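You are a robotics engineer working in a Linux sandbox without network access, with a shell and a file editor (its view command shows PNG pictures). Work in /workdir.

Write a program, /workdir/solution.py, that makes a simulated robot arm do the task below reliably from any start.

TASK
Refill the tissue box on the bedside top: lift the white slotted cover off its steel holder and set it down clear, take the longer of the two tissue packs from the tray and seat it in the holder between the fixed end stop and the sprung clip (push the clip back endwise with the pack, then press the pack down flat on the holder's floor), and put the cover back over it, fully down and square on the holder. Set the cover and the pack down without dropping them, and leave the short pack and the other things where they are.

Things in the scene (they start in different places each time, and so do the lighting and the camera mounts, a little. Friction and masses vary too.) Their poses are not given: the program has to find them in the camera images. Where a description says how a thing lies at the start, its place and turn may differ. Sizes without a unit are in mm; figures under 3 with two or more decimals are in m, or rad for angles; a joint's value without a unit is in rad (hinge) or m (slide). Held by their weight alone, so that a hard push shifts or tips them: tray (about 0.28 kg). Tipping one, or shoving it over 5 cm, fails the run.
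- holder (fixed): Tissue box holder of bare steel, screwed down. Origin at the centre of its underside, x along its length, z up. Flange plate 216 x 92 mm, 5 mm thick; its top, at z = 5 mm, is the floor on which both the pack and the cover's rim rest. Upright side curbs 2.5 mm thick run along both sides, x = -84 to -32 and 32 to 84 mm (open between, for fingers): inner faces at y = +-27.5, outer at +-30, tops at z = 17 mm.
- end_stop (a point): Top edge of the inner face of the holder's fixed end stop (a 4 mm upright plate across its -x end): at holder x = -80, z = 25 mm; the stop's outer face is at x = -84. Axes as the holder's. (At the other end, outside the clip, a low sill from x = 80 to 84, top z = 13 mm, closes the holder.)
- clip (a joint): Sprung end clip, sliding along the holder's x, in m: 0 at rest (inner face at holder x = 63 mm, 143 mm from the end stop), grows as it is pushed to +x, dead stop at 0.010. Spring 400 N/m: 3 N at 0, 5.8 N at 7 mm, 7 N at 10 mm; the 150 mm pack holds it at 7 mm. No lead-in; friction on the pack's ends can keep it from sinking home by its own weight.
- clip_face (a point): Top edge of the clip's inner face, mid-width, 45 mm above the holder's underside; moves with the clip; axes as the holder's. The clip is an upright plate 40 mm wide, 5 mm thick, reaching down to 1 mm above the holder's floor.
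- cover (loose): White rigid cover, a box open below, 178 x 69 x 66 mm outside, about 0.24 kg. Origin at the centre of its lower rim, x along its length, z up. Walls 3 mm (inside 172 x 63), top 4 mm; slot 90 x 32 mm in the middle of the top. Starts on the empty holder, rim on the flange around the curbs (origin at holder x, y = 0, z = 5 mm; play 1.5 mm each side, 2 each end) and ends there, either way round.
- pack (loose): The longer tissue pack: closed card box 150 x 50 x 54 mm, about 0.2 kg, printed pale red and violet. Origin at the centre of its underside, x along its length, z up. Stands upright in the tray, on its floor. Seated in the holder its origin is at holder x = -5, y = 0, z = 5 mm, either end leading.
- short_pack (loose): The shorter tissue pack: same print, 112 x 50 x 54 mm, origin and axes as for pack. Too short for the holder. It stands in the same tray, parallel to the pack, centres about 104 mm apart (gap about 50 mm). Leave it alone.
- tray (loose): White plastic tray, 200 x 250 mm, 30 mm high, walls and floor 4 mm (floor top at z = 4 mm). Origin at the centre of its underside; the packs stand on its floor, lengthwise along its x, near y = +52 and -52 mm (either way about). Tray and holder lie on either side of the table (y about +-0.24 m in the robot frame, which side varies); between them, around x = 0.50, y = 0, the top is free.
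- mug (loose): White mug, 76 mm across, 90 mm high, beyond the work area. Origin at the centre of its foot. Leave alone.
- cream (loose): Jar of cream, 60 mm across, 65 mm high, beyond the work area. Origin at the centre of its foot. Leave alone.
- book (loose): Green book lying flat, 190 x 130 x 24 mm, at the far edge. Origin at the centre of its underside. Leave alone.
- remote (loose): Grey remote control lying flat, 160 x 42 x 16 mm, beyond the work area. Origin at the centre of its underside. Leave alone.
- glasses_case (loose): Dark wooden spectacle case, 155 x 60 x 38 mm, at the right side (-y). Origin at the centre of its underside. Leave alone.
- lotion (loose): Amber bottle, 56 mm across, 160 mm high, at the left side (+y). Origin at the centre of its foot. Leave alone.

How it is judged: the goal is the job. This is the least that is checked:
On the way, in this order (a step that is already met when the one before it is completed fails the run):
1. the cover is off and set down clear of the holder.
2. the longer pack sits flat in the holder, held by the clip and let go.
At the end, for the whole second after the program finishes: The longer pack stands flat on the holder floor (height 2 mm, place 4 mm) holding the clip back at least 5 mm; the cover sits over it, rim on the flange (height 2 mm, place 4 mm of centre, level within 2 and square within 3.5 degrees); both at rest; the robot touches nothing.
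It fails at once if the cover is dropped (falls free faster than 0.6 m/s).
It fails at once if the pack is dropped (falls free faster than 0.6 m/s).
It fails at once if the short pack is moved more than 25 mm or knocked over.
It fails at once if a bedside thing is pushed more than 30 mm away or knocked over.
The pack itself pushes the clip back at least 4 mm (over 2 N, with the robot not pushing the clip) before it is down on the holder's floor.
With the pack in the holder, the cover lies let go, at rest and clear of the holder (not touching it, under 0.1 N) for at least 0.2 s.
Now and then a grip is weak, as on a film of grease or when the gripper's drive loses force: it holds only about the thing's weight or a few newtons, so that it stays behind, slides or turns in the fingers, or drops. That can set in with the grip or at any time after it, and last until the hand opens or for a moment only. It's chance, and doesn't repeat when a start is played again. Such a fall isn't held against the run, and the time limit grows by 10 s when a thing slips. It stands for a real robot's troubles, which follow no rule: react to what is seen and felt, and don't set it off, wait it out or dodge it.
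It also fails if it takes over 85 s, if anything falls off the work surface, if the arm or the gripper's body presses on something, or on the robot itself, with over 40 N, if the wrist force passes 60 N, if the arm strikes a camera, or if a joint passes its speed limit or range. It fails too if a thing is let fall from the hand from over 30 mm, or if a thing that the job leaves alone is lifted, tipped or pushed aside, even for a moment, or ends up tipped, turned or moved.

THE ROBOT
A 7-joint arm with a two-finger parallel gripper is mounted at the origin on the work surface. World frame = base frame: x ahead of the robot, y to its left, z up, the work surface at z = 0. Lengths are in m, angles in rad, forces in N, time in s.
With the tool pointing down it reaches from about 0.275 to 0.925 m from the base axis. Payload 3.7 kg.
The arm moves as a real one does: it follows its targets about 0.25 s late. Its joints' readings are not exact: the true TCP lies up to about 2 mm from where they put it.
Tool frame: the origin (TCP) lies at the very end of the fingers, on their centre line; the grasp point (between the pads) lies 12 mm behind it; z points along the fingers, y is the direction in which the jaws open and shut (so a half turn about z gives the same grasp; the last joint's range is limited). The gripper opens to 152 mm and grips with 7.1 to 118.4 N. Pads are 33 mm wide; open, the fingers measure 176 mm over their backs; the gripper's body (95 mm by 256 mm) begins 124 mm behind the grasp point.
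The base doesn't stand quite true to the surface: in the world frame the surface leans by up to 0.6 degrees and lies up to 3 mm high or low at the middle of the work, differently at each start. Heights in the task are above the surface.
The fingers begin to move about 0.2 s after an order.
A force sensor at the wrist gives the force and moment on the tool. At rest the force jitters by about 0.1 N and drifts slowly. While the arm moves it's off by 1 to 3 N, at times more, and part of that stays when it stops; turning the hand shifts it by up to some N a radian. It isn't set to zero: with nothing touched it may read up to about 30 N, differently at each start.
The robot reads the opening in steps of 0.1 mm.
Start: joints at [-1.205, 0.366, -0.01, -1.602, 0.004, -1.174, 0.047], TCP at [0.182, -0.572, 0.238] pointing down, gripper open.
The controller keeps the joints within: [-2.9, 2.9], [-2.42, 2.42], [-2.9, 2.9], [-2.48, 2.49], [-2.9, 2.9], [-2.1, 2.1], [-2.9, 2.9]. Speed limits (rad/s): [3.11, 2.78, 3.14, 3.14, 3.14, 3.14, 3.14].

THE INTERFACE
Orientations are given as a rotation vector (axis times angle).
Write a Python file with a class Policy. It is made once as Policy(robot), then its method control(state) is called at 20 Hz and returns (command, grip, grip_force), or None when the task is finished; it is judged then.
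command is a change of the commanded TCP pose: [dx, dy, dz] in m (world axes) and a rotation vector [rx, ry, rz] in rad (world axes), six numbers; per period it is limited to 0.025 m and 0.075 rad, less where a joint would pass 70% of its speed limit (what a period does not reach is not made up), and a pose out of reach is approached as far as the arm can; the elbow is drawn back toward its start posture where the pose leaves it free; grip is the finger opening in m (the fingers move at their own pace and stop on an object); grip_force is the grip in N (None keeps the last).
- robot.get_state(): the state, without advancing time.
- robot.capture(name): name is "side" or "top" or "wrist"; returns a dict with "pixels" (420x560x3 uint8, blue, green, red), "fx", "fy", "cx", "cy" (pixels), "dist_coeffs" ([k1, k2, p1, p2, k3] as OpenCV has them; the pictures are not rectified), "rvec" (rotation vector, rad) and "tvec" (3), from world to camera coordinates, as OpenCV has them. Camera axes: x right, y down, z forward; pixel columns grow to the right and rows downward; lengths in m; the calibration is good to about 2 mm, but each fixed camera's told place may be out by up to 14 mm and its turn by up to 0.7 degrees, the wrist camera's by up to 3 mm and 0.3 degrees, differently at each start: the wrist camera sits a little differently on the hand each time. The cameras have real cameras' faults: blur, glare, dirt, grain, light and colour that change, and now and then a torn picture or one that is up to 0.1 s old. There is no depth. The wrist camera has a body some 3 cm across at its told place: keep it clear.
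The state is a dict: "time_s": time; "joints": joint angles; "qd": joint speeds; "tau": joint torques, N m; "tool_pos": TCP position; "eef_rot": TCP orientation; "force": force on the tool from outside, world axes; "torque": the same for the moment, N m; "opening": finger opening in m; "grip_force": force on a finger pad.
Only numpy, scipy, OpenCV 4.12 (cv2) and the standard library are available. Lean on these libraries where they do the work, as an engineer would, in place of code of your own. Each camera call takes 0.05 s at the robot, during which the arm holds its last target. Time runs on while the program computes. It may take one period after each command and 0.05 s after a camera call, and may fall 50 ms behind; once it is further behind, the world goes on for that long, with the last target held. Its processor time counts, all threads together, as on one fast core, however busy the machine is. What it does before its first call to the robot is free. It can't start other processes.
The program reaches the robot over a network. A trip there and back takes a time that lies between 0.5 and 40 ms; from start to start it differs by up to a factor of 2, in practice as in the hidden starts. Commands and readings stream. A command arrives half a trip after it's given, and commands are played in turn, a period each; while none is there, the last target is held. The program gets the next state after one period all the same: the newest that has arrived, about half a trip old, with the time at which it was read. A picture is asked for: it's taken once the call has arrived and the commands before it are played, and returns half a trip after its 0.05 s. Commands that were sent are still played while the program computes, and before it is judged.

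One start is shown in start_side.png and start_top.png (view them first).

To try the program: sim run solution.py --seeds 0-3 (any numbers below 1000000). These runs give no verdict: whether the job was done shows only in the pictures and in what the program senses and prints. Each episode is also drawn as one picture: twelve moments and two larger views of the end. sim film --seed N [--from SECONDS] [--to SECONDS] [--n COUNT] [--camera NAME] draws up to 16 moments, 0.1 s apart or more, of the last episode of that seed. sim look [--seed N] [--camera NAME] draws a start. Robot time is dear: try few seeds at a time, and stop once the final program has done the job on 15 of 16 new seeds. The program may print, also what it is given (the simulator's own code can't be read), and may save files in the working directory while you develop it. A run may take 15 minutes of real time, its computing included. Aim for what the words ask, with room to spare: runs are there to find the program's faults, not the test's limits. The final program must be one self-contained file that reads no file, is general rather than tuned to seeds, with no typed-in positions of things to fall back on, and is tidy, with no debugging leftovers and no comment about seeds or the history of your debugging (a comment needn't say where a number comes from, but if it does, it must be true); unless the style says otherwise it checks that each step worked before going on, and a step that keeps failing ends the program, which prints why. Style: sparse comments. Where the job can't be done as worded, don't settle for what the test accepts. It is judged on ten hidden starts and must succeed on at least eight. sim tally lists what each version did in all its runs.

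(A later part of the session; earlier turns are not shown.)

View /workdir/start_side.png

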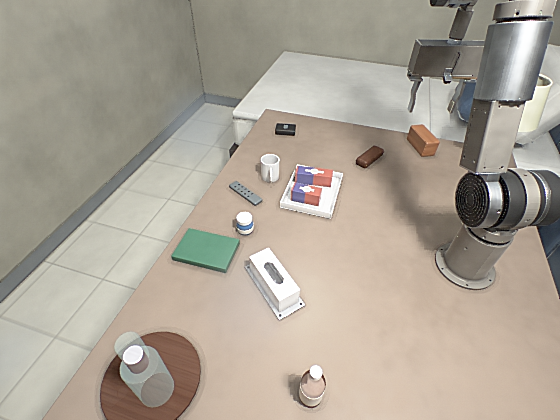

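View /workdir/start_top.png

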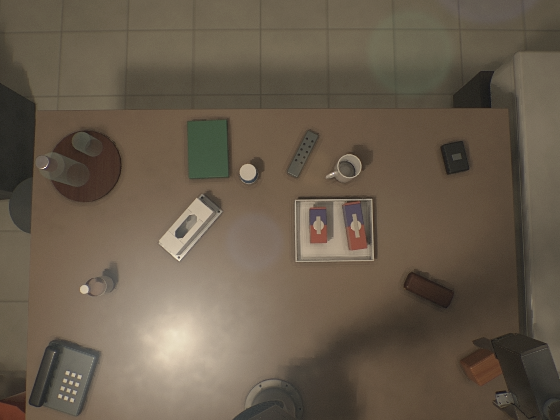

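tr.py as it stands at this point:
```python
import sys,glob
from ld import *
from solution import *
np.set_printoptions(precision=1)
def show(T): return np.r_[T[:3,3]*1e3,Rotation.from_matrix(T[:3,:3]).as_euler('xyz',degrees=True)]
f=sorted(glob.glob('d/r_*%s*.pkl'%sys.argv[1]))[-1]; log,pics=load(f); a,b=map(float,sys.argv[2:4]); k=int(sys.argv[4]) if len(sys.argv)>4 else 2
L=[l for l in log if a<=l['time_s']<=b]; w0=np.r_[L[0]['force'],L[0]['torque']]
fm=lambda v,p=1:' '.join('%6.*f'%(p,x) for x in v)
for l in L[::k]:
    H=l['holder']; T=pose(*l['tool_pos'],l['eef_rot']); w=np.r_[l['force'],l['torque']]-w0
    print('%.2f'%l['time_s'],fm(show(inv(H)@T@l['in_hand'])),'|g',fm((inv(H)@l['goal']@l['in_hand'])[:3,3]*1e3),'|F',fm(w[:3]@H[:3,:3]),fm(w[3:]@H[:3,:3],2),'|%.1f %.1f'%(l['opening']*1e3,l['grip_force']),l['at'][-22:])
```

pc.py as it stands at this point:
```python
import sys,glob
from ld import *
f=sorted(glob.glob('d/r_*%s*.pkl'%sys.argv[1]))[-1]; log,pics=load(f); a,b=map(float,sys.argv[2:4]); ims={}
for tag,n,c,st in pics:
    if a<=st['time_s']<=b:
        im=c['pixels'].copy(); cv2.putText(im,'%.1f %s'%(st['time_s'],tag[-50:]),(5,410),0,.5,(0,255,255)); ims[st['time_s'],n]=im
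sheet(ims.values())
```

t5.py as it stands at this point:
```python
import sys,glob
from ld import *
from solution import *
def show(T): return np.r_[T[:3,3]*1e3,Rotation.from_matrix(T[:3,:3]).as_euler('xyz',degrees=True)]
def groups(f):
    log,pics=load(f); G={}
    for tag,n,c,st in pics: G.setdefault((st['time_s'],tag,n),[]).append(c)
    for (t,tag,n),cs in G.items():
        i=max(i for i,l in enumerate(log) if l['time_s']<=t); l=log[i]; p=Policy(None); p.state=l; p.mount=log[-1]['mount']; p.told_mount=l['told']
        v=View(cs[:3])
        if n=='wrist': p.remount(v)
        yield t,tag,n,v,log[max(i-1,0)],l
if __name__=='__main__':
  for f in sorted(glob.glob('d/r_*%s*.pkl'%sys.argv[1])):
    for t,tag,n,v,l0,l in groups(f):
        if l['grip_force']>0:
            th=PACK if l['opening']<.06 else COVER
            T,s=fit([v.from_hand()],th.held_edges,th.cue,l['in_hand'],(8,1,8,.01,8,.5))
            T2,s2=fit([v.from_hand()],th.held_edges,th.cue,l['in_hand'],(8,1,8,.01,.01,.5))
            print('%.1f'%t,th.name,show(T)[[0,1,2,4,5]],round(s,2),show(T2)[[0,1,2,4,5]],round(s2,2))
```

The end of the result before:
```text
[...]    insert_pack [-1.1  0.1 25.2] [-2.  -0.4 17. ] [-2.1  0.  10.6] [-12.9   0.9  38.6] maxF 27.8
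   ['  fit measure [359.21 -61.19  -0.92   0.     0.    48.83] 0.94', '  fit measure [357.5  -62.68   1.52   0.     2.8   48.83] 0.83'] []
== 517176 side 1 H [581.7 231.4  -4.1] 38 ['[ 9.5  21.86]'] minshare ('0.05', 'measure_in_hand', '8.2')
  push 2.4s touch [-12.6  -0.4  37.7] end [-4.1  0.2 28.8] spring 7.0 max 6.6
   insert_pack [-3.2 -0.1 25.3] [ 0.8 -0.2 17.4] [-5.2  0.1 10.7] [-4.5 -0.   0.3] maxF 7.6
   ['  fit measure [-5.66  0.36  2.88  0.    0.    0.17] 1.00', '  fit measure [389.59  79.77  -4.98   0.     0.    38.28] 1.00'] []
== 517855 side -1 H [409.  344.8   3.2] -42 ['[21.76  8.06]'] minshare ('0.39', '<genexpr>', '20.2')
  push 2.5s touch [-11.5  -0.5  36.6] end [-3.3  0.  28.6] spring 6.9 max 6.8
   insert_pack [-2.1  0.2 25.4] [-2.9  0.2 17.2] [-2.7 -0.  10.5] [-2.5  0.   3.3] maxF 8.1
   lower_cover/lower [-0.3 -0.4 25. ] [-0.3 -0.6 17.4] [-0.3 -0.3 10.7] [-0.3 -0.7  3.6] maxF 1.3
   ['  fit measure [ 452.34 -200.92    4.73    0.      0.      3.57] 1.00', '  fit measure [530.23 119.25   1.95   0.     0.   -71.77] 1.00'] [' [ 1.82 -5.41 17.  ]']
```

```bash
cd /workdir; awk '$1<47' d/r_*516881.txt; echo; awk '$1>19 && $1<44' d/r_*517855.txt;  python3 tr.py 516881 28 31.8 3; python3 tr.py 517176 56.3 58 1;python3 tr.py 517855 41.5 43 2; python3 pc.py 517855 19 24; cp m.png m2.png; python3 pc.py 516881 18 46
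```

View /workdir/m.png

View /workdir/m2.png

```text
  3.2   fit calibrate [ 1.23 -0.96  0.31  0.    0.    0.04] 0.87
  4.2   fit <genexpr> [ 459.34 -296.04   -1.47    0.      0.     48.45] 1.00
  4.2   fit <genexpr> [ 459.33 -296.02   -1.45    0.      0.     48.44] 1.00
  4.2   fit <genexpr> [ 459.35 -296.04   -1.46    0.      0.     48.45] 1.00
  6.4   fit grasp [  0.92   0.02  25.84 180.     0.     0.01] 0.64
  8.0   fit measure_in_hand [  0.63   0.22  25.84 180.     0.    -0.07] 0.63
  8.0   fit measure_in_hand [   1.45    0.02   26.6  -180.      0.75    0.01] 0.55
 13.9   fit measure [ 470.   -110.12   -3.36    0.      0.     48.54] 1.00
 13.9   fit measure [ 469.61 -110.54   -3.13   -0.      0.62   48.52] 1.00
 13.9 the cover is off
 15.5   fit measure_holder [-0.05  0.94  0.    0.    0.    0.  ] 1.00
 16.8   fit measure_holder [0.2  0.35 0.   0.   0.   0.  ] 1.00
 16.8   fit measure_holder [0.22 0.27 0.   0.   0.   0.05] 0.99
 16.8   fit measure_holder [-0.02  0.    0.    0.    0.   -0.  ] 1.00
 16.8   fit measure_holder [ 0.03 -0.2   0.    0.    0.   -0.  ] 1.00
 16.8   clip evidence [ 4.16 20.67]
 18.7   fit measure [499.85 143.18   3.97   0.     0.    40.28] 0.86
 18.7   fit measure [498.39 141.93   5.31   0.     2.14  40.28] 0.82
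 18.7   fit measure [500.03 143.31   5.04   0.     0.    40.28] 1.00
 18.7   fit <genexpr> [484.64 195.38  -2.41   0.     0.    11.65] 1.00
 18.7   fit <genexpr> [485.56 190.97  -1.98   0.     0.    11.66] 0.20
 18.7   fit <genexpr> [482.87 204.04  -1.98   0.     0.    11.62] 0.48
 18.7   fit <genexpr> [472.21 192.8   -2.55   0.     0.    11.39] 0.48
 18.7   fit <genexpr> [472.22 192.8   -2.54   0.     0.    11.38] 0.48
 18.7   fit <genexpr> [469.81 201.86  -0.04   0.     0.    11.45] 0.45
 18.7   fit <genexpr> [495.53 197.59  -2.55   0.     0.    11.56] 0.69
 18.7   fit <genexpr> [495.52 197.59  -2.55   0.     0.    11.55] 0.69
 18.7   fit <genexpr> [494.38 206.82  -0.25   0.     0.    11.56] 0.51
 21.1   fit grasp [   1.44   -0.02   25.77 -180.      0.     -0.  ] 0.79
 22.7   fit measure_in_hand [  1.5   -0.34  25.77 180.     0.    -0.04] 0.73
 24.8   fit measure_in_hand [  1.6   -0.43  25.77 180.     0.    -0.  ] 0.89
 28.2   fit measure_in_hand [  1.56  -0.42  25.77 180.     0.    -0.01] 0.92
 31.6   fit measure_in_hand [  1.22  -0.37  25.77 180.     0.    -0.03] 0.67
 31.6 the pack has not gone down flat
 33.6 setting the pack down to grip it anew
 40.5   fit measure [358.34 -61.26  -1.95   0.     0.    48.29] 0.70
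 40.5   fit measure [356.98 -62.86  -1.24   0.01   2.79  48.56] 0.73
 40.5   fit measure [358.97 -61.36  -0.17   0.     0.    48.29] 0.77
 42.9   fit grasp [ -0.17   0.    25.26 180.     0.    -0.  ] 0.67
 44.5   fit measure_in_hand [ -0.18   0.04  25.26 180.     0.    -0.05] 0.67
 45.9   fit measure_in_hand [ -0.15  -0.08  25.26 180.     0.     0.04] 0.94

 20.2   fit measure [ 452.59 -200.97    4.25    0.      0.      3.57] 0.89
 20.2   fit measure [ 455.2  -200.94    5.34    0.01   -3.55    3.3 ] 0.90
 20.2   fit measure [ 452.34 -200.92    4.73    0.      0.      3.57] 1.00
 20.2   fit <genexpr> [ 443.16 -149.54    0.22    0.      0.      1.57] 1.00
 20.2   fit <genexpr> [ 444.59 -150.58   -4.29    0.      0.      1.5 ] 0.98
 20.2   fit <genexpr> [ 443.16 -149.53    0.21    0.      0.      1.57] 1.00
 20.2   fit <genexpr> [ 434.59 -149.74    0.25    0.      0.      1.52] 0.63
 20.2   fit <genexpr> [ 435.07 -150.84   -4.11    0.      0.      1.24] 0.39
 20.2   fit <genexpr> [ 434.58 -149.73    0.23    0.      0.      1.52] 0.61
 20.2   fit <genexpr> [ 443.16 -149.54    0.23    0.      0.      1.57] 1.00
 20.2   fit <genexpr> [ 443.74 -150.53   -2.68    0.      0.      0.95] 0.65
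 20.2   fit <genexpr> [ 443.17 -149.53    0.21    0.      0.      1.56] 1.00
 22.7   fit grasp [ -0.25   0.01  25.17 180.     0.     0.  ] 1.00
 24.3   fit measure_in_hand [  -0.27    0.06   25.17 -180.      0.      0.05] 1.00
 26.7   fit measure_in_hand [  -0.23    0.26   25.17 -180.      0.      0.06] 0.88
 30.3   fit measure_in_hand [ -0.18   0.26  25.17 180.     0.     0.07] 0.91
 35.0   fit measure_in_hand [ -0.21   0.33  25.17 180.     0.     0.06] 0.89
 37.5   fit measure [4.63 0.44 3.81 0.   0.   0.24] 0.86
 37.5   fit measure [3.42 0.45 4.36 0.   1.54 0.28] 0.87
 37.5   fit measure [4.91 0.43 4.27 0.   0.   0.24] 1.00
 37.5 the pack is seated
 39.0   fit measure [530.23 119.25   1.95   0.     0.   -71.77] 1.00
 39.0   fit measure [529.99 119.93   1.89  -0.     0.97 -71.78] 0.99
 41.2   fit grasp [ -0.13   0.03  24.54 180.     0.     0.01] 0.97
 42.8 the cover is not in the hand
28.04   -3.7   -0.0   30.3   -0.0   -0.0    0.0 |g   -2.1    0.0   28.5 |F    0.0    0.0    0.0   0.00   0.00   0.00 |49.9 17.0 /insert_pack/push_clip
28.19   -2.7    0.1   29.1    0.0    0.0    0.0 |g   -2.1    0.0   28.5 |F   -0.0    0.1   -0.1  -0.02   0.08  -0.01 |49.9 17.0 /insert_pack/push_clip
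28.43   -2.2    0.1   28.5    0.0    0.0   -0.0 |g   -2.1    0.0   27.8 |F   -0.2    0.2    0.4   0.00   0.17   0.01 |49.9 17.0 _pack/insert_pack/move
28.57   -2.0    0.0   28.3    0.0    0.0    0.0 |g   -2.1    0.0   26.8 |F   -0.4    0.2    0.5   0.03   0.17  -0.01 |49.9 17.0 _pack/insert_pack/move
28.73   -1.7    0.0   27.8   -0.0    0.0    0.0 |g   -2.1    0.0   25.8 |F   -0.7   -0.1    0.2   0.00   0.20  -0.03 |49.9 17.0 _pack/insert_pack/move
28.88   -1.5    0.0   26.9   -0.0    0.0    0.1 |g   -2.1    0.0   24.8 |F   -0.5    0.2    0.4  -0.02   0.23  -0.04 |49.9 17.0 _pack/insert_pack/move
29.02   -1.3    0.1   25.9   -0.0    0.0    0.1 |g   -2.1    0.0   23.7 |F   -0.4   -0.1    0.2  -0.03   0.24  -0.07 |49.9 17.0 _pack/insert_pack/move
29.18   -1.1    0.1   24.9    0.0    0.0    0.1 |g   -2.1    0.0   22.7 |F   -0.5    0.0    0.6  -0.02   0.28  -0.09 |49.9 17.0 _pack/insert_pack/move
29.32   -1.0    0.2   23.8    0.0    0.0    0.1 |g   -2.1    0.0   21.7 |F   -0.8    0.2    0.5  -0.02   0.30  -0.10 |49.9 17.0 _pack/insert_pack/move
29.48   -0.8    0.2   22.8    0.0    0.0    0.1 |g   -2.1    0.0   20.7 |F   -0.9   -0.0    0.2  -0.02   0.30  -0.11 |49.9 17.0 _pack/insert_pack/move
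29.62   -0.7    0.2   21.7    0.0    0.0    0.1 |g   -2.1    0.0   20.0 |F   -1.2    0.3    0.4   0.00   0.30  -0.11 |49.9 17.0 _pack/insert_pack/move
29.77   -0.7    0.2   20.7    0.0    0.0    0.1 |g   -2.1    0.0   20.0 |F   -1.0    0.1    0.4  -0.03   0.31  -0.12 |49.9 17.0 ack/insert_pack/settle
29.93   -0.6    0.3   20.2    0.0    0.0    0.2 |g   -2.1    0.0   20.0 |F   -0.9   -0.1    0.5  -0.00   0.32  -0.11 |49.9 17.0 ack/insert_pack/settle
30.07   -0.8    0.3   20.0    0.0    0.0    0.1 |g   -2.1    0.0   20.0 |F   -0.9    0.7    0.5   0.08   0.31  -0.08 |49.9 17.0 ack/insert_pack/settle
30.23   -1.7    0.3   19.9    0.0    0.0    0.1 |g   -2.1    0.0   19.0 |F   -0.4    1.1    0.4   0.24   0.19   0.00 |49.9 13.0 _pack/press_pack/lower
30.38   -2.0    0.3   19.8    0.0    0.0    0.0 |g   -2.1    0.0   17.5 |F   -0.3    0.5    0.2   0.13   0.15   0.04 |49.9 13.0 _pack/press_pack/lower
30.52   -2.0   -0.1   19.2   -0.0   -0.0   -0.0 |g   -2.1    0.0   16.0 |F   -0.2    0.7    0.6   0.12   0.14   0.04 |49.9 13.0 _pack/press_pack/lower
30.68   -2.0   -0.4   17.6   -0.0   -0.0   -0.0 |g   -2.1    0.0   14.5 |F   -0.4    0.4   -0.2   0.01   0.17   0.02 |49.9 13.0 _pack/press_pack/lower
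30.82   -2.1   -0.3   16.1   -0.0   -0.0   -0.0 |g   -2.1    0.0   13.0 |F   -0.3    0.4    0.2  -0.01   0.13   0.00 |49.9 13.0 _pack/press_pack/lower
30.98   -2.1   -0.2   14.6   -0.0   -0.0   -0.0 |g   -2.1    0.0   11.5 |F   -0.6   -0.2    0.4  -0.03   0.14  -0.00 |49.9 13.0 _pack/press_pack/lower
31.12   -2.1   -0.0   13.1   -0.0    0.0   -0.0 |g   -2.1    0.0   10.0 |F   -0.8    0.6    0.7  -0.01   0.12  -0.00 |49.9 13.0 _pack/press_pack/lower
31.27   -2.1    0.0   11.6    0.0    0.0    0.0 |g   -2.1    0.0    8.5 |F   -0.1    0.3    0.6   0.00   0.11  -0.01 |49.9 13.0 _pack/press_pack/lower
31.43   -2.1    0.0   10.1    0.0    0.0    0.0 |g   -2.1    0.0    7.0 |F   -0.6   -0.0    0.5   0.01   0.09   0.01 |49.9 13.0 _pack/press_pack/lower
31.57   -2.1   -0.0    9.6    0.0    0.0   -0.0 |g   -2.1    0.0    9.2 |F    2.2    3.0   27.0   0.96  -0.68   0.01 |49.9 13.0 insert_pack/press_pack
31.80   -2.1   -0.0    9.6    0.0    0.0   -0.0 |g   -2.1    0.0   10.6 |F    2.3    4.6   26.6   1.38  -0.72   0.01 |49.9 13.0 _pack/insert_pack/move
56.34   -0.1    1.4   81.6    0.0    0.1    0.2 |g    0.0   -0.0   63.8 |F    0.0    0.0    0.0   0.00   0.00   0.00 |69.0 9.0 cover/lower_cover/move
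56.39    1.8    1.2   80.0   -0.0   -0.1    0.2 |g    0.0   -0.0   60.9 |F   -0.3   -0.4    0.5  -0.05  -0.06   0.03 |69.0 9.0 cover/lower_cover/move
56.44    3.7    0.9   78.3   -0.1   -0.3    0.2 |g    0.0   -0.0   58.0 |F    0.3    0.1    0.7  -0.03  -0.09   0.01 |69.0 9.0 cover/lower_cover/move
56.49    4.7    0.8   75.9   -0.1   -0.4    0.2 |g   -0.0   -0.0   55.1 |F    1.4   -0.3    0.7  -0.06  -0.22   0.01 |69.0 9.0 cover/lower_cover/move
56.54    4.2    1.2   72.8   -0.1   -0.3    0.2 |g   -0.0   -0.0   52.2 |F    0.5    0.4    0.1  -0.04  -0.10   0.01 |69.0 9.0 cover/lower_cover/move
56.59    3.3    1.5   69.4   -0.0   -0.3    0.2 |g   -0.0   -0.0   49.3 |F    0.4    0.9    0.3   0.08  -0.08   0.02 |69.0 9.0 cover/lower_cover/move
56.64    2.3    1.5   66.1   -0.0   -0.2    0.2 |g   -0.0   -0.0   46.4 |F    0.6    0.8   -0.0   0.00  -0.05   0.01 |69.0 9.0 cover/lower_cover/move
56.69    1.6    1.1   62.9   -0.0   -0.1    0.2 |g   -0.0   -0.0   43.5 |F    0.4    0.3    0.2  -0.03  -0.06   0.01 |69.0 9.0 cover/lower_cover/move
56.74    1.1    0.8   59.8   -0.0   -0.1    0.1 |g   -0.0   -0.0   40.6 |F    0.6    0.4    0.6  -0.05  -0.06   0.01 |69.0 9.0 cover/lower_cover/move
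56.79    0.8    0.4   56.8   -0.0   -0.1    0.1 |g   -0.0   -0.0   37.7 |F    0.1    0.0    4.0  -0.05  -0.07   0.01 |70.1 0.0 cover/lower_cover/move
56.84    0.7    0.0   54.0   -0.0   -0.1    0.1 |g   -0.0   -0.0   35.0 |F    0.4    0.1    3.1  -0.04  -0.07   0.01 |71.4 0.0 cover/lower_cover/move
56.89    0.6   -0.2   51.1   -0.0   -0.1    0.0 |g   -0.0   -0.0   32.9 |F   -0.1    0.1    2.9  -0.04  -0.08   0.01 |71.8 0.0 cover/lower_cover/move
56.94    0.5   -0.4   48.2   -0.0   -0.1    0.0 |g   -0.0   -0.0   31.2 |F   -0.3    0.5    3.1  -0.03  -0.07   0.00 |71.9 0.0 cover/lower_cover/move
56.99    0.4   -1.0   46.0   -0.1   -0.1    0.0 |g   -0.0   -0.0   30.0 |F   -5.8   -0.8   52.5  -2.41   1.69  -0.29 |71.9 24.0 cover/lower_cover/move
41.56  240.0  -87.5   -1.4   -0.1    0.1  -30.3 |g  240.4  -87.8    1.2 |F    0.0    0.0    0.0   0.00   0.00   0.00 |69.0 9.0 ng_the_cover/lift/move
41.66  240.0  -87.5   -1.4   -0.1    0.1  -30.3 |g  240.4  -87.8    3.2 |F    0.0    0.1    1.1  -0.03   0.05  -0.01 |69.0 9.0 ng_the_cover/lift/move
41.76  240.1  -87.5   -1.5   -0.1    0.1  -30.3 |g  240.4  -87.8    4.2 |F    0.4    0.3    0.4   0.02   0.01  -0.01 |69.0 9.0 ng_the_cover/lift/move
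41.86  240.2  -87.4   -1.4   -0.1    0.0  -30.3 |g  240.4  -87.8    5.8 |F    4.8    2.9  -19.4   0.96  -1.23  -0.13 |68.9 17.0 placing_the_cover/lift
41.96  240.6  -87.0   -0.7   -0.0    0.0  -30.3 |g  240.4  -87.8   10.8 |F    5.3    4.4  -21.0   1.19  -1.39  -0.13 |68.9 17.0 placing_the_cover/lift
42.06  240.5  -87.9    1.6   -0.1   -0.0  -30.2 |g  240.4  -87.8   19.0 |F    5.4    4.2  -21.3   1.09  -1.32  -0.14 |68.9 17.0 placing_the_cover/lift
42.16  240.2  -88.9    5.3   -0.1   -0.0  -30.2 |g  240.4  -87.8   30.6 |F    5.0    4.4  -21.0   1.11  -1.35  -0.14 |68.9 17.0 placing_the_cover/lift
42.26  239.1  -90.8   10.4   -0.3   -0.0  -30.2 |g  240.4  -87.8   43.8 |F    4.6    4.1  -21.3   1.13  -1.34  -0.14 |68.9 17.0 placing_the_cover/lift
42.36  237.3  -93.8   17.6   -0.5   -0.0  -30.2 |g  240.4  -87.8   56.6 |F    4.0    2.6  -22.6   0.97  -1.24  -0.14 |68.9 17.0 placing_the_cover/lift
42.46  238.2  -92.7   28.8   -0.4   -0.0  -30.2 |g  240.4  -87.8   66.5 |F    6.3    3.6  -22.4   1.11  -1.32  -0.14 |68.9 17.0 placing_the_cover/lift
42.56  239.9  -90.2   41.8   -0.2   -0.0  -30.2 |g  240.4  -87.8   73.1 |F    5.8    4.2  -20.9   1.12  -1.33  -0.13 |68.9 17.0 placing_the_cover/lift
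42.66  240.8  -89.0   54.0   -0.0   -0.0  -30.2 |g  240.4  -87.8   76.4 |F    5.3    4.4  -20.9   1.16  -1.37  -0.15 |68.9 17.0 placing_the_cover/lift
42.76  241.4  -88.7   63.7    0.0   -0.1  -30.2 |g  240.4  -87.8   76.8 |F    5.1    3.2  -20.5   1.11  -1.34  -0.14 |68.9 17.0 _the_cover/lift/settle
42.86  241.8  -88.6   70.7    0.1   -0.1  -30.2 |g  240.4  -87.8   91.8 |F    4.7    4.0  -18.6   1.11  -1.33  -0.14 |57.0 0.0 move
42.96  241.7  -89.0   74.8    0.0   -0.1  -30.2 |g  236.4  -87.1   97.0 |F    4.6    3.8  -19.5   1.08  -1.34  -0.14 |54.4 0.0 t/view_from_above/move
```

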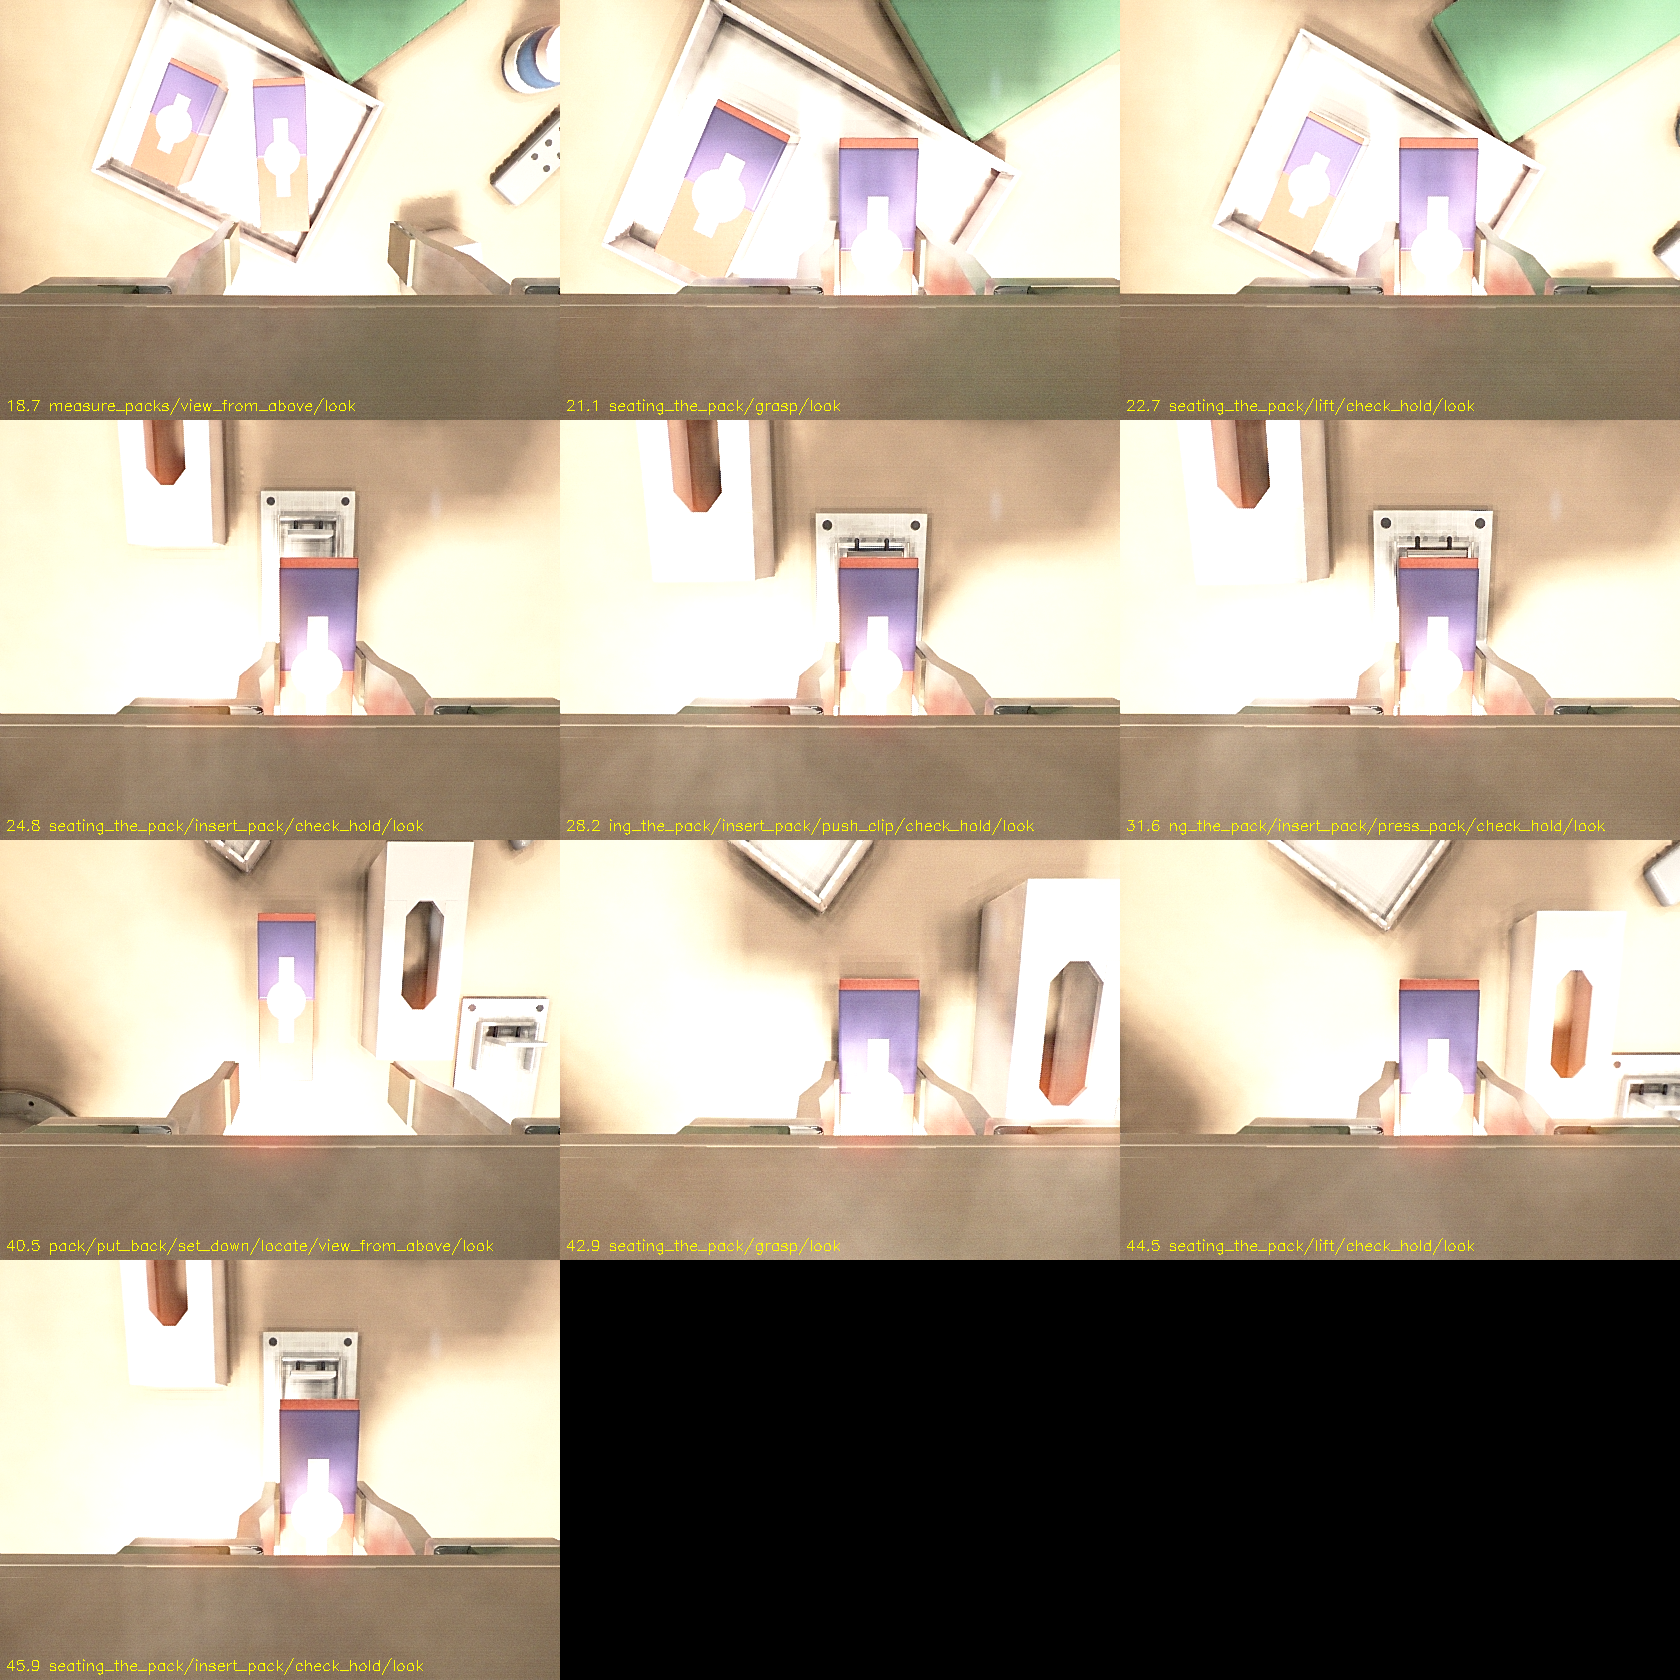

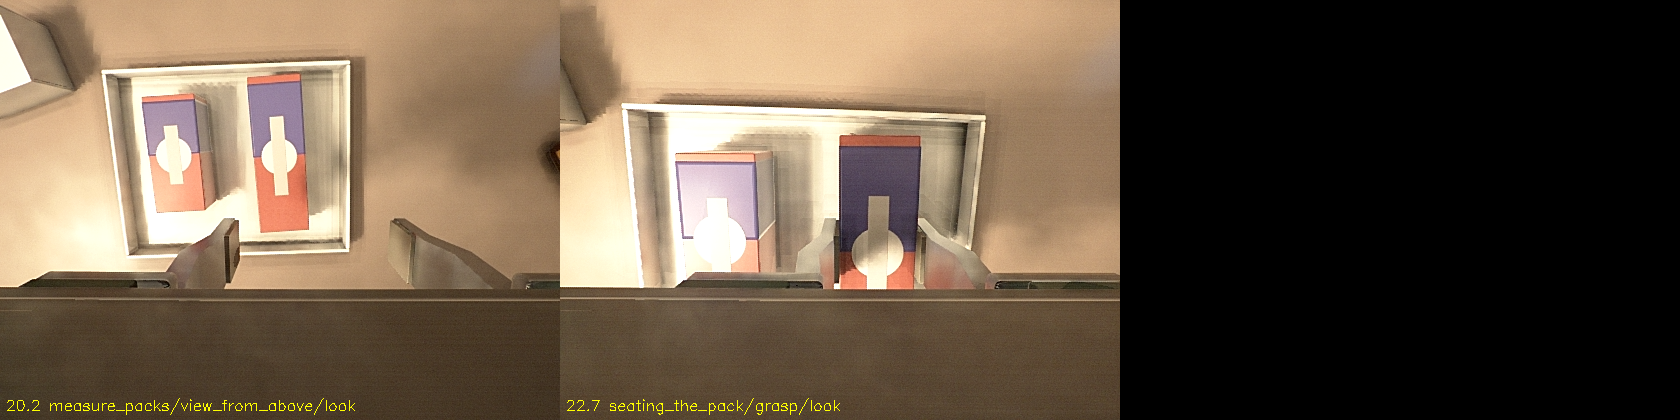

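```bash
cd /workdir; awk '$1>47 && $1<76' d/r_*516881.txt; python3 tr.py 516881 72.5 74.5 3; awk '$1>37 && $1<50' d/r_*517176.txt | grep -v genexpr
```

```text
 49.4   fit measure_in_hand [ -0.19  -0.08  25.26 180.     0.     0.04] 0.83
 52.7   fit measure_in_hand [ -0.35   0.01  25.26 180.     0.     0.01] 0.67
 55.1   fit measure [-4.83  0.07 11.26  0.    0.    0.52] 0.80
 55.1   fit measure [-5.03  0.06 11.89 -0.    0.18  0.51] 0.80
 55.1   fit measure [-4.8   0.39 10.76  0.    0.    0.52] 0.77
 57.4   fit grasp [ -0.2   -0.01  25.38 180.     0.    -0.  ] 0.67
 58.4   fit measure_in_hand [ -0.12  -0.2   25.38 180.     0.     0.09] 0.75
 58.4 the pack has not gone down flat
 58.4 setting the pack down to grip it anew
 65.4   fit measure [358.55 -61.05  -2.21   0.     0.    48.83] 0.69
 65.4   fit measure [357.5  -62.32  -1.62   0.     2.22  49.02] 0.70
 65.4   fit measure [359.21 -61.19  -0.92   0.     0.    48.83] 0.94
 67.8   fit grasp [ -0.17   0.01  25.25 180.     0.     0.  ] 0.67
 69.4   fit measure_in_hand [ -0.22   0.03  25.25 180.     0.    -0.03] 0.67
 70.9   fit measure_in_hand [ -0.15  -0.07  25.25 180.     0.     0.05] 0.94
 74.3   fit measure_in_hand [ -1.17  -0.36  25.25 180.     0.    -0.07] 0.82
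 74.3   fit measure_in_hand [  -3.63    0.     27.38 -180.     -1.6    -0.  ] 0.83
 74.3   fit <genexpr> [  -3.63    0.     27.38 -180.     -1.6    -0.  ] 0.83
 74.3   fit <genexpr> [ 41.49   0.    39.19 180.    34.55  -0.  ] 0.62
 74.3   fit <genexpr> [ 33.25   0.    42.72 180.    32.89  -0.  ] 0.66
 74.3   fit <genexpr> [ 31.71   0.    37.82 180.    26.55  -0.  ] 0.53
 74.3   fit <genexpr> [  -4.79    0.     26.72 -180.     -2.88   -0.  ] 0.83
 74.3   fit <genexpr> [ 29.31   0.    38.12 180.    21.08  -0.  ] 0.57
 74.3   fit <genexpr> [ 44.3    0.    42.   180.    36.44  -0.  ] 0.55
 74.3   fit measure_in_hand [ -2.13   0.    28.36 180.     0.     0.  ] 0.83
 74.3   fit measure_in_hand [ -1.18  -0.38  25.25 180.     0.    -0.08] 0.91
 74.3   fit measure_in_hand [  -3.73    0.     27.32 -180.     -1.67   -0.  ] 0.86
 74.3   fit measure_in_hand [ -2.16   0.    28.34 180.     0.     0.  ] 0.85
 74.3 the pack does not hold the clip back
72.53  -22.8   -0.5   45.8   -0.0   -0.1   -0.0 |g  -18.8    0.0   42.2 |F    0.0    0.0    0.0   0.00   0.00   0.00 |49.9 17.0 /insert_pack/push_clip
72.68  -21.6   -0.5   44.4   -0.0   -0.1   -0.1 |g  -17.1    0.0   40.8 |F    0.2    0.3   -0.0  -0.01   0.03   0.01 |49.9 17.0 /insert_pack/push_clip
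72.83  -20.3   -0.5   43.0   -0.0   -0.1   -0.1 |g  -15.3    0.0   39.5 |F   -0.0   -0.2    0.2  -0.01   0.01   0.01 |49.9 17.0 /insert_pack/push_clip
72.98  -19.2   -0.6   41.7   -0.0   -0.1   -0.2 |g  -13.5    0.0   38.1 |F   -0.3    0.3    0.1  -0.01   0.02   0.01 |49.9 17.0 /insert_pack/push_clip
73.13  -18.0   -0.6   40.3   -0.0   -0.1   -0.2 |g  -11.8    0.0   36.7 |F   -0.2   -0.2   -0.1  -0.00   0.01  -0.00 |49.9 17.0 /insert_pack/push_clip
73.28  -16.2   -0.7   38.9   -0.0   -0.1   -0.2 |g  -10.0    0.0   35.4 |F   -0.5   -0.1   -0.1  -0.01   0.03   0.01 |49.9 17.0 /insert_pack/push_clip
73.43  -13.2   -0.5   37.5   -0.0   -0.1   -0.1 |g   -8.2    0.0   34.0 |F    0.3    0.3    0.2  -0.00   0.01   0.01 |49.9 17.0 /insert_pack/push_clip
73.58  -10.7   -0.4   36.2   -0.0   -0.1   -0.0 |g   -6.5    0.0   32.6 |F   -0.5    0.3    0.3   0.00   0.16   0.02 |49.9 17.0 /insert_pack/push_clip
73.73   -8.8   -0.4   34.8   -0.0   -0.1   -0.0 |g   -5.0    0.0   31.5 |F   -0.9   -0.2    0.5  -0.00   0.24   0.01 |49.9 17.0 /insert_pack/push_clip
73.88   -7.6   -0.3   33.5    0.0   -0.0    0.0 |g   -4.0    0.0   30.0 |F   -3.1   -0.1    1.1   0.01   0.91   0.04 |49.9 17.0 /insert_pack/push_clip
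74.03   -6.1   -0.3   32.1   -0.0   -0.0   -0.0 |g   -3.0    0.0   28.5 |F   -3.8    0.1    1.2  -0.00   1.07   0.03 |49.9 17.0 /insert_pack/push_clip
74.18   -4.2   -0.1   30.2   -0.0   -0.0   -0.0 |g   -3.0    0.0   28.5 |F   -4.3   -0.2    0.8  -0.03   1.26   0.01 |49.9 17.0 /insert_pack/push_clip
 38.3 INJECT press_pack/lower
 40.4   fit measure_in_hand [ -1.28   0.32  23.91 180.     0.     0.  ] 0.80
 40.4   fit measure_in_hand [  0.81  -0.01  18.28 180.     0.26  -0.  ] 0.97
 40.4   fit measure_in_hand [  0.57  -0.01  18.14 180.     0.    -0.  ] 0.97
 40.4   fit measure_in_hand [ -1.29   0.32  23.91 180.     0.     0.01] 0.80
 40.4   fit measure_in_hand [  0.77  -0.01  18.28 180.     0.22  -0.  ] 0.97
 40.4   fit measure_in_hand [  0.56  -0.01  18.18 180.     0.    -0.  ] 0.97
 43.1   fit measure [-5.81  0.5   2.3   0.    0.    0.17] 0.86
 43.1   fit measure [-2.61  0.33  6.13  0.01 -3.31 -0.12] 0.88
 43.1   fit measure [-5.66  0.36  2.88  0.    0.    0.17] 1.00
 45.4   fit grasp [ -0.18   0.01  25.58 180.     0.     0.  ] 0.88
 46.4   fit measure_in_hand [  -0.37    0.12   25.58 -180.      0.      0.07] 0.88
 48.9   fit measure [-5.5   0.5   5.06  0.    0.    0.1 ] 0.62
 48.9   fit measure [-2.39  0.51  6.31  0.   -3.5   0.09] 0.77
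 48.9   fit measure [-5.64  0.54  4.5   0.    0.    0.1 ] 1.00
 48.9 the pack is seated
```

```bash
cd /workdir; python3 - <<'E'
from t5 import *
f=glob.glob('d/r_*516881.pkl')[0]; log,_=load(f)
for a,b in zip(log,log[1:]):
    if (a['at'].endswith('lower') and not b['at'].endswith('lower')) or (a['at'].endswith('grasp') and 'lift' in b['at']): print('%.1f'%b['time_s'],a['at'],b['tool_pos']*1e3,b['force'][2]-log[0]['force'][2])
ims=[]
for t,tag,n,v,l0,l in groups(f):
    if 14<t<17.5 or 52<t<59: ims.append(cv2.resize(v.image[:300,170:450].astype(np.uint8),None,fx=2,fy=2))
sheet(ims)
E
python3 tr.py 516881 51.5 53 2;python3 tr.py 516881 26.5 28 2
```

View /workdir/m.png

```text
6.4 removing_the_cover/grasp [ 457.65 -295.59   29.1 ] -3.1152511103880145
11.5 removing_the_cover/set_down/lower [ 469.48 -111.19   22.62] 16.4925553161578
21.1 seating_the_pack/grasp [499.88 142.72  30.73] -1.3433538146793196
31.5 seating_the_pack/insert_pack/press_pack/lower [ 457.07 -298.53   34.  ] 16.546105598755528
38.0 seating_the_pack/put_back/set_down/lower [359.39 -61.64  27.9 ] 17.271607803203533
42.9 seating_the_pack/grasp [359.51 -60.89  24.98] 0.6827746106177373
52.5 seating_the_pack/insert_pack/press_pack/lower [ 457.95 -297.51   30.66] 24.456311196018063
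58.2 seating_the_pack/press_pack/lower [ 457.16 -298.34   34.61] 17.740681717379008
63.0 seating_the_pack/put_back/set_down/lower [360.52 -60.43  27.51] 16.187049365975057
67.8 seating_the_pack/grasp [359.74 -60.72  24.23] 0.986638626696257
80.9 seating_the_pack/put_back/set_down/lower [361.62 -58.92  26.57] 11.33343181929427
51.51   -2.1   -0.0   16.6   -0.0   -0.0   -0.0 |g   -2.4    0.0   13.5 |F    0.0    0.0    0.0   0.00   0.00   0.00 |49.9 13.0 _pack/press_pack/lower
51.61   -2.1    0.1   15.6    0.0   -0.0   -0.1 |g   -2.4    0.0   12.5 |F   -0.1    0.3   -0.3  -0.00   0.00   0.00 |49.9 13.0 _pack/press_pack/lower
51.71   -2.1    0.1   14.6    0.0   -0.0   -0.1 |g   -2.4    0.0   11.5 |F   -0.0    0.4    0.2   0.01   0.01   0.00 |49.9 13.0 _pack/press_pack/lower
51.81   -2.2    0.1   13.5    0.0   -0.0   -0.0 |g   -2.4    0.0   10.5 |F    0.2    0.3   -0.1   0.03  -0.05  -0.01 |49.9 13.0 _pack/press_pack/lower
51.91   -2.5    0.0   12.6    0.0    0.0    0.0 |g   -2.4    0.0    9.5 |F    0.2   -0.0    0.4   0.01  -0.10  -0.04 |49.9 13.0 _pack/press_pack/lower
52.01   -2.5   -0.0   11.6   -0.0    0.0    0.0 |g   -2.4    0.0    8.5 |F   -0.1   -0.0    0.2   0.01  -0.11  -0.03 |49.9 13.0 _pack/press_pack/lower
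52.11   -2.5   -0.0   10.6   -0.0    0.0    0.0 |g   -2.4    0.0    7.5 |F    0.2   -0.2    0.3   0.01  -0.10  -0.06 |49.9 13.0 _pack/press_pack/lower
52.21   -2.4   -0.0    9.6   -0.0    0.0    0.0 |g   -2.4    0.0    6.5 |F    0.1   -0.1    0.4   0.03  -0.10  -0.06 |49.9 13.0 _pack/press_pack/lower
52.31   -2.4   -0.0    8.6   -0.0    0.0    0.0 |g   -2.4    0.0    5.5 |F    0.3   -0.3    0.2   0.02  -0.09  -0.05 |49.9 13.0 _pack/press_pack/lower
52.41   -2.4   -0.0    7.6   -0.0    0.0    0.0 |g   -2.4    0.0    4.5 |F    0.2    0.0    0.3   0.01  -0.10  -0.03 |49.9 13.0 _pack/press_pack/lower
52.51   -2.4   -0.0    6.9    0.0    0.0    0.0 |g   -2.4    0.0    6.4 |F    1.2    3.8   24.8   1.20  -0.56   0.11 |49.9 13.0 insert_pack/press_pack
52.61   -2.4    0.0    6.7    0.0    0.0    0.0 |g   -2.4    0.0    6.4 |F    2.0    3.5   25.5   1.13  -0.61   0.07 |49.9 13.0 insert_pack/press_pack
52.79   -2.3    0.0    6.6    0.0   -0.0    0.0 |g   -2.4    0.0    6.4 |F    1.3    4.4   26.5   1.43  -0.44   0.07 |49.9 13.0 ating_the_pack/release
52.89   -2.3    0.0    6.6    0.0   -0.0    0.0 |g   -2.4    0.0    6.4 |F    0.4    4.8   27.3   1.45  -0.19   0.05 |49.9 13.0 ating_the_pack/release
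52.99   -1.8   -0.4    6.3   -0.0   -0.0    0.0 |g   -2.4    0.0    6.4 |F    7.1   -1.2   -1.3  -0.15  -1.89  -0.06 |51.6 0.0 ating_the_pack/release
26.54  -21.7   -0.4   44.3    0.0   -0.2   -0.4 |g  -17.1    0.0   40.8 |F    0.0    0.0    0.0   0.00   0.00   0.00 |49.9 17.0 /insert_pack/push_clip
26.64  -21.5   -0.5   43.4    0.0   -0.2   -0.4 |g  -15.9    0.0   39.9 |F   -0.7   -0.4    0.4  -0.01   0.05   0.00 |49.9 17.0 /insert_pack/push_clip
26.74  -21.4   -0.7   42.5    0.0   -0.1   -0.4 |g  -14.7    0.0   39.0 |F   -1.5   -0.5    1.0  -0.02   0.10   0.01 |49.9 17.0 /insert_pack/push_clip
26.84  -19.8   -0.6   41.6    0.0   -0.1   -0.3 |g  -13.5    0.0   38.1 |F   -0.9   -0.5    0.2   0.00   0.03   0.01 |49.9 17.0 /insert_pack/push_clip
26.94  -17.7   -0.5   40.7   -0.0   -0.1   -0.2 |g  -12.4    0.0   37.2 |F    0.1    0.3    0.1  -0.01   0.00   0.00 |49.9 17.0 /insert_pack/push_clip
27.04  -15.7   -0.5   39.8   -0.0   -0.1   -0.1 |g  -11.2    0.0   36.3 |F    0.3    0.0    0.0  -0.00  -0.00   0.03 |49.9 17.0 /insert_pack/push_clip
27.14  -14.1   -0.4   38.9   -0.0   -0.1   -0.0 |g  -10.0    0.0   35.4 |F    0.1   -0.1   -0.2   0.00   0.01   0.02 |49.9 17.0 /insert_pack/push_clip
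27.24  -12.7   -0.4   38.0   -0.0   -0.1   -0.0 |g   -8.8    0.0   34.5 |F   -0.1    0.1   -0.1   0.00   0.01   0.01 |49.9 17.0 /insert_pack/push_clip
27.34  -11.5   -0.3   37.1   -0.0   -0.1    0.0 |g   -7.6    0.0   33.6 |F    0.0   -0.2    0.1  -0.00   0.00   0.01 |49.9 17.0 /insert_pack/push_clip
27.44  -10.5   -0.4   36.2   -0.0   -0.1    0.0 |g   -6.5    0.0   32.6 |F   -3.2   -0.4    0.5  -0.00   0.76   0.04 |49.9 17.0 /insert_pack/push_clip
27.54  -10.1   -0.2   35.3    0.0   -0.0   -0.0 |g   -5.3    0.0   31.7 |F   -3.7    0.3    0.6   0.03   0.97   0.05 |49.9 17.0 /insert_pack/push_clip
27.64   -8.9   -0.2   34.2    0.0   -0.0   -0.0 |g   -4.8    0.0   31.2 |F   -4.0    0.4    0.6   0.01   1.11   0.05 |49.9 17.0 /insert_pack/push_clip
27.74   -7.1   -0.1   33.0    0.0   -0.0   -0.0 |g   -3.8    0.0   30.2 |F   -4.7   -0.0    0.4  -0.01   1.27   0.05 |49.9 17.0 /insert_pack/push_clip
27.84   -5.6   -0.0   32.0    0.0   -0.0   -0.0 |g   -2.8    0.0   29.2 |F   -5.1    0.2    0.7   0.00   1.43   0.04 |49.9 17.0 /insert_pack/push_clip
27.94   -4.6   -0.0   31.2    0.0   -0.0    0.0 |g   -2.1    0.0   28.5 |F   -5.7   -0.1    1.3   0.01   1.57   0.05 |49.9 17.0 /insert_pack/push_clip
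```

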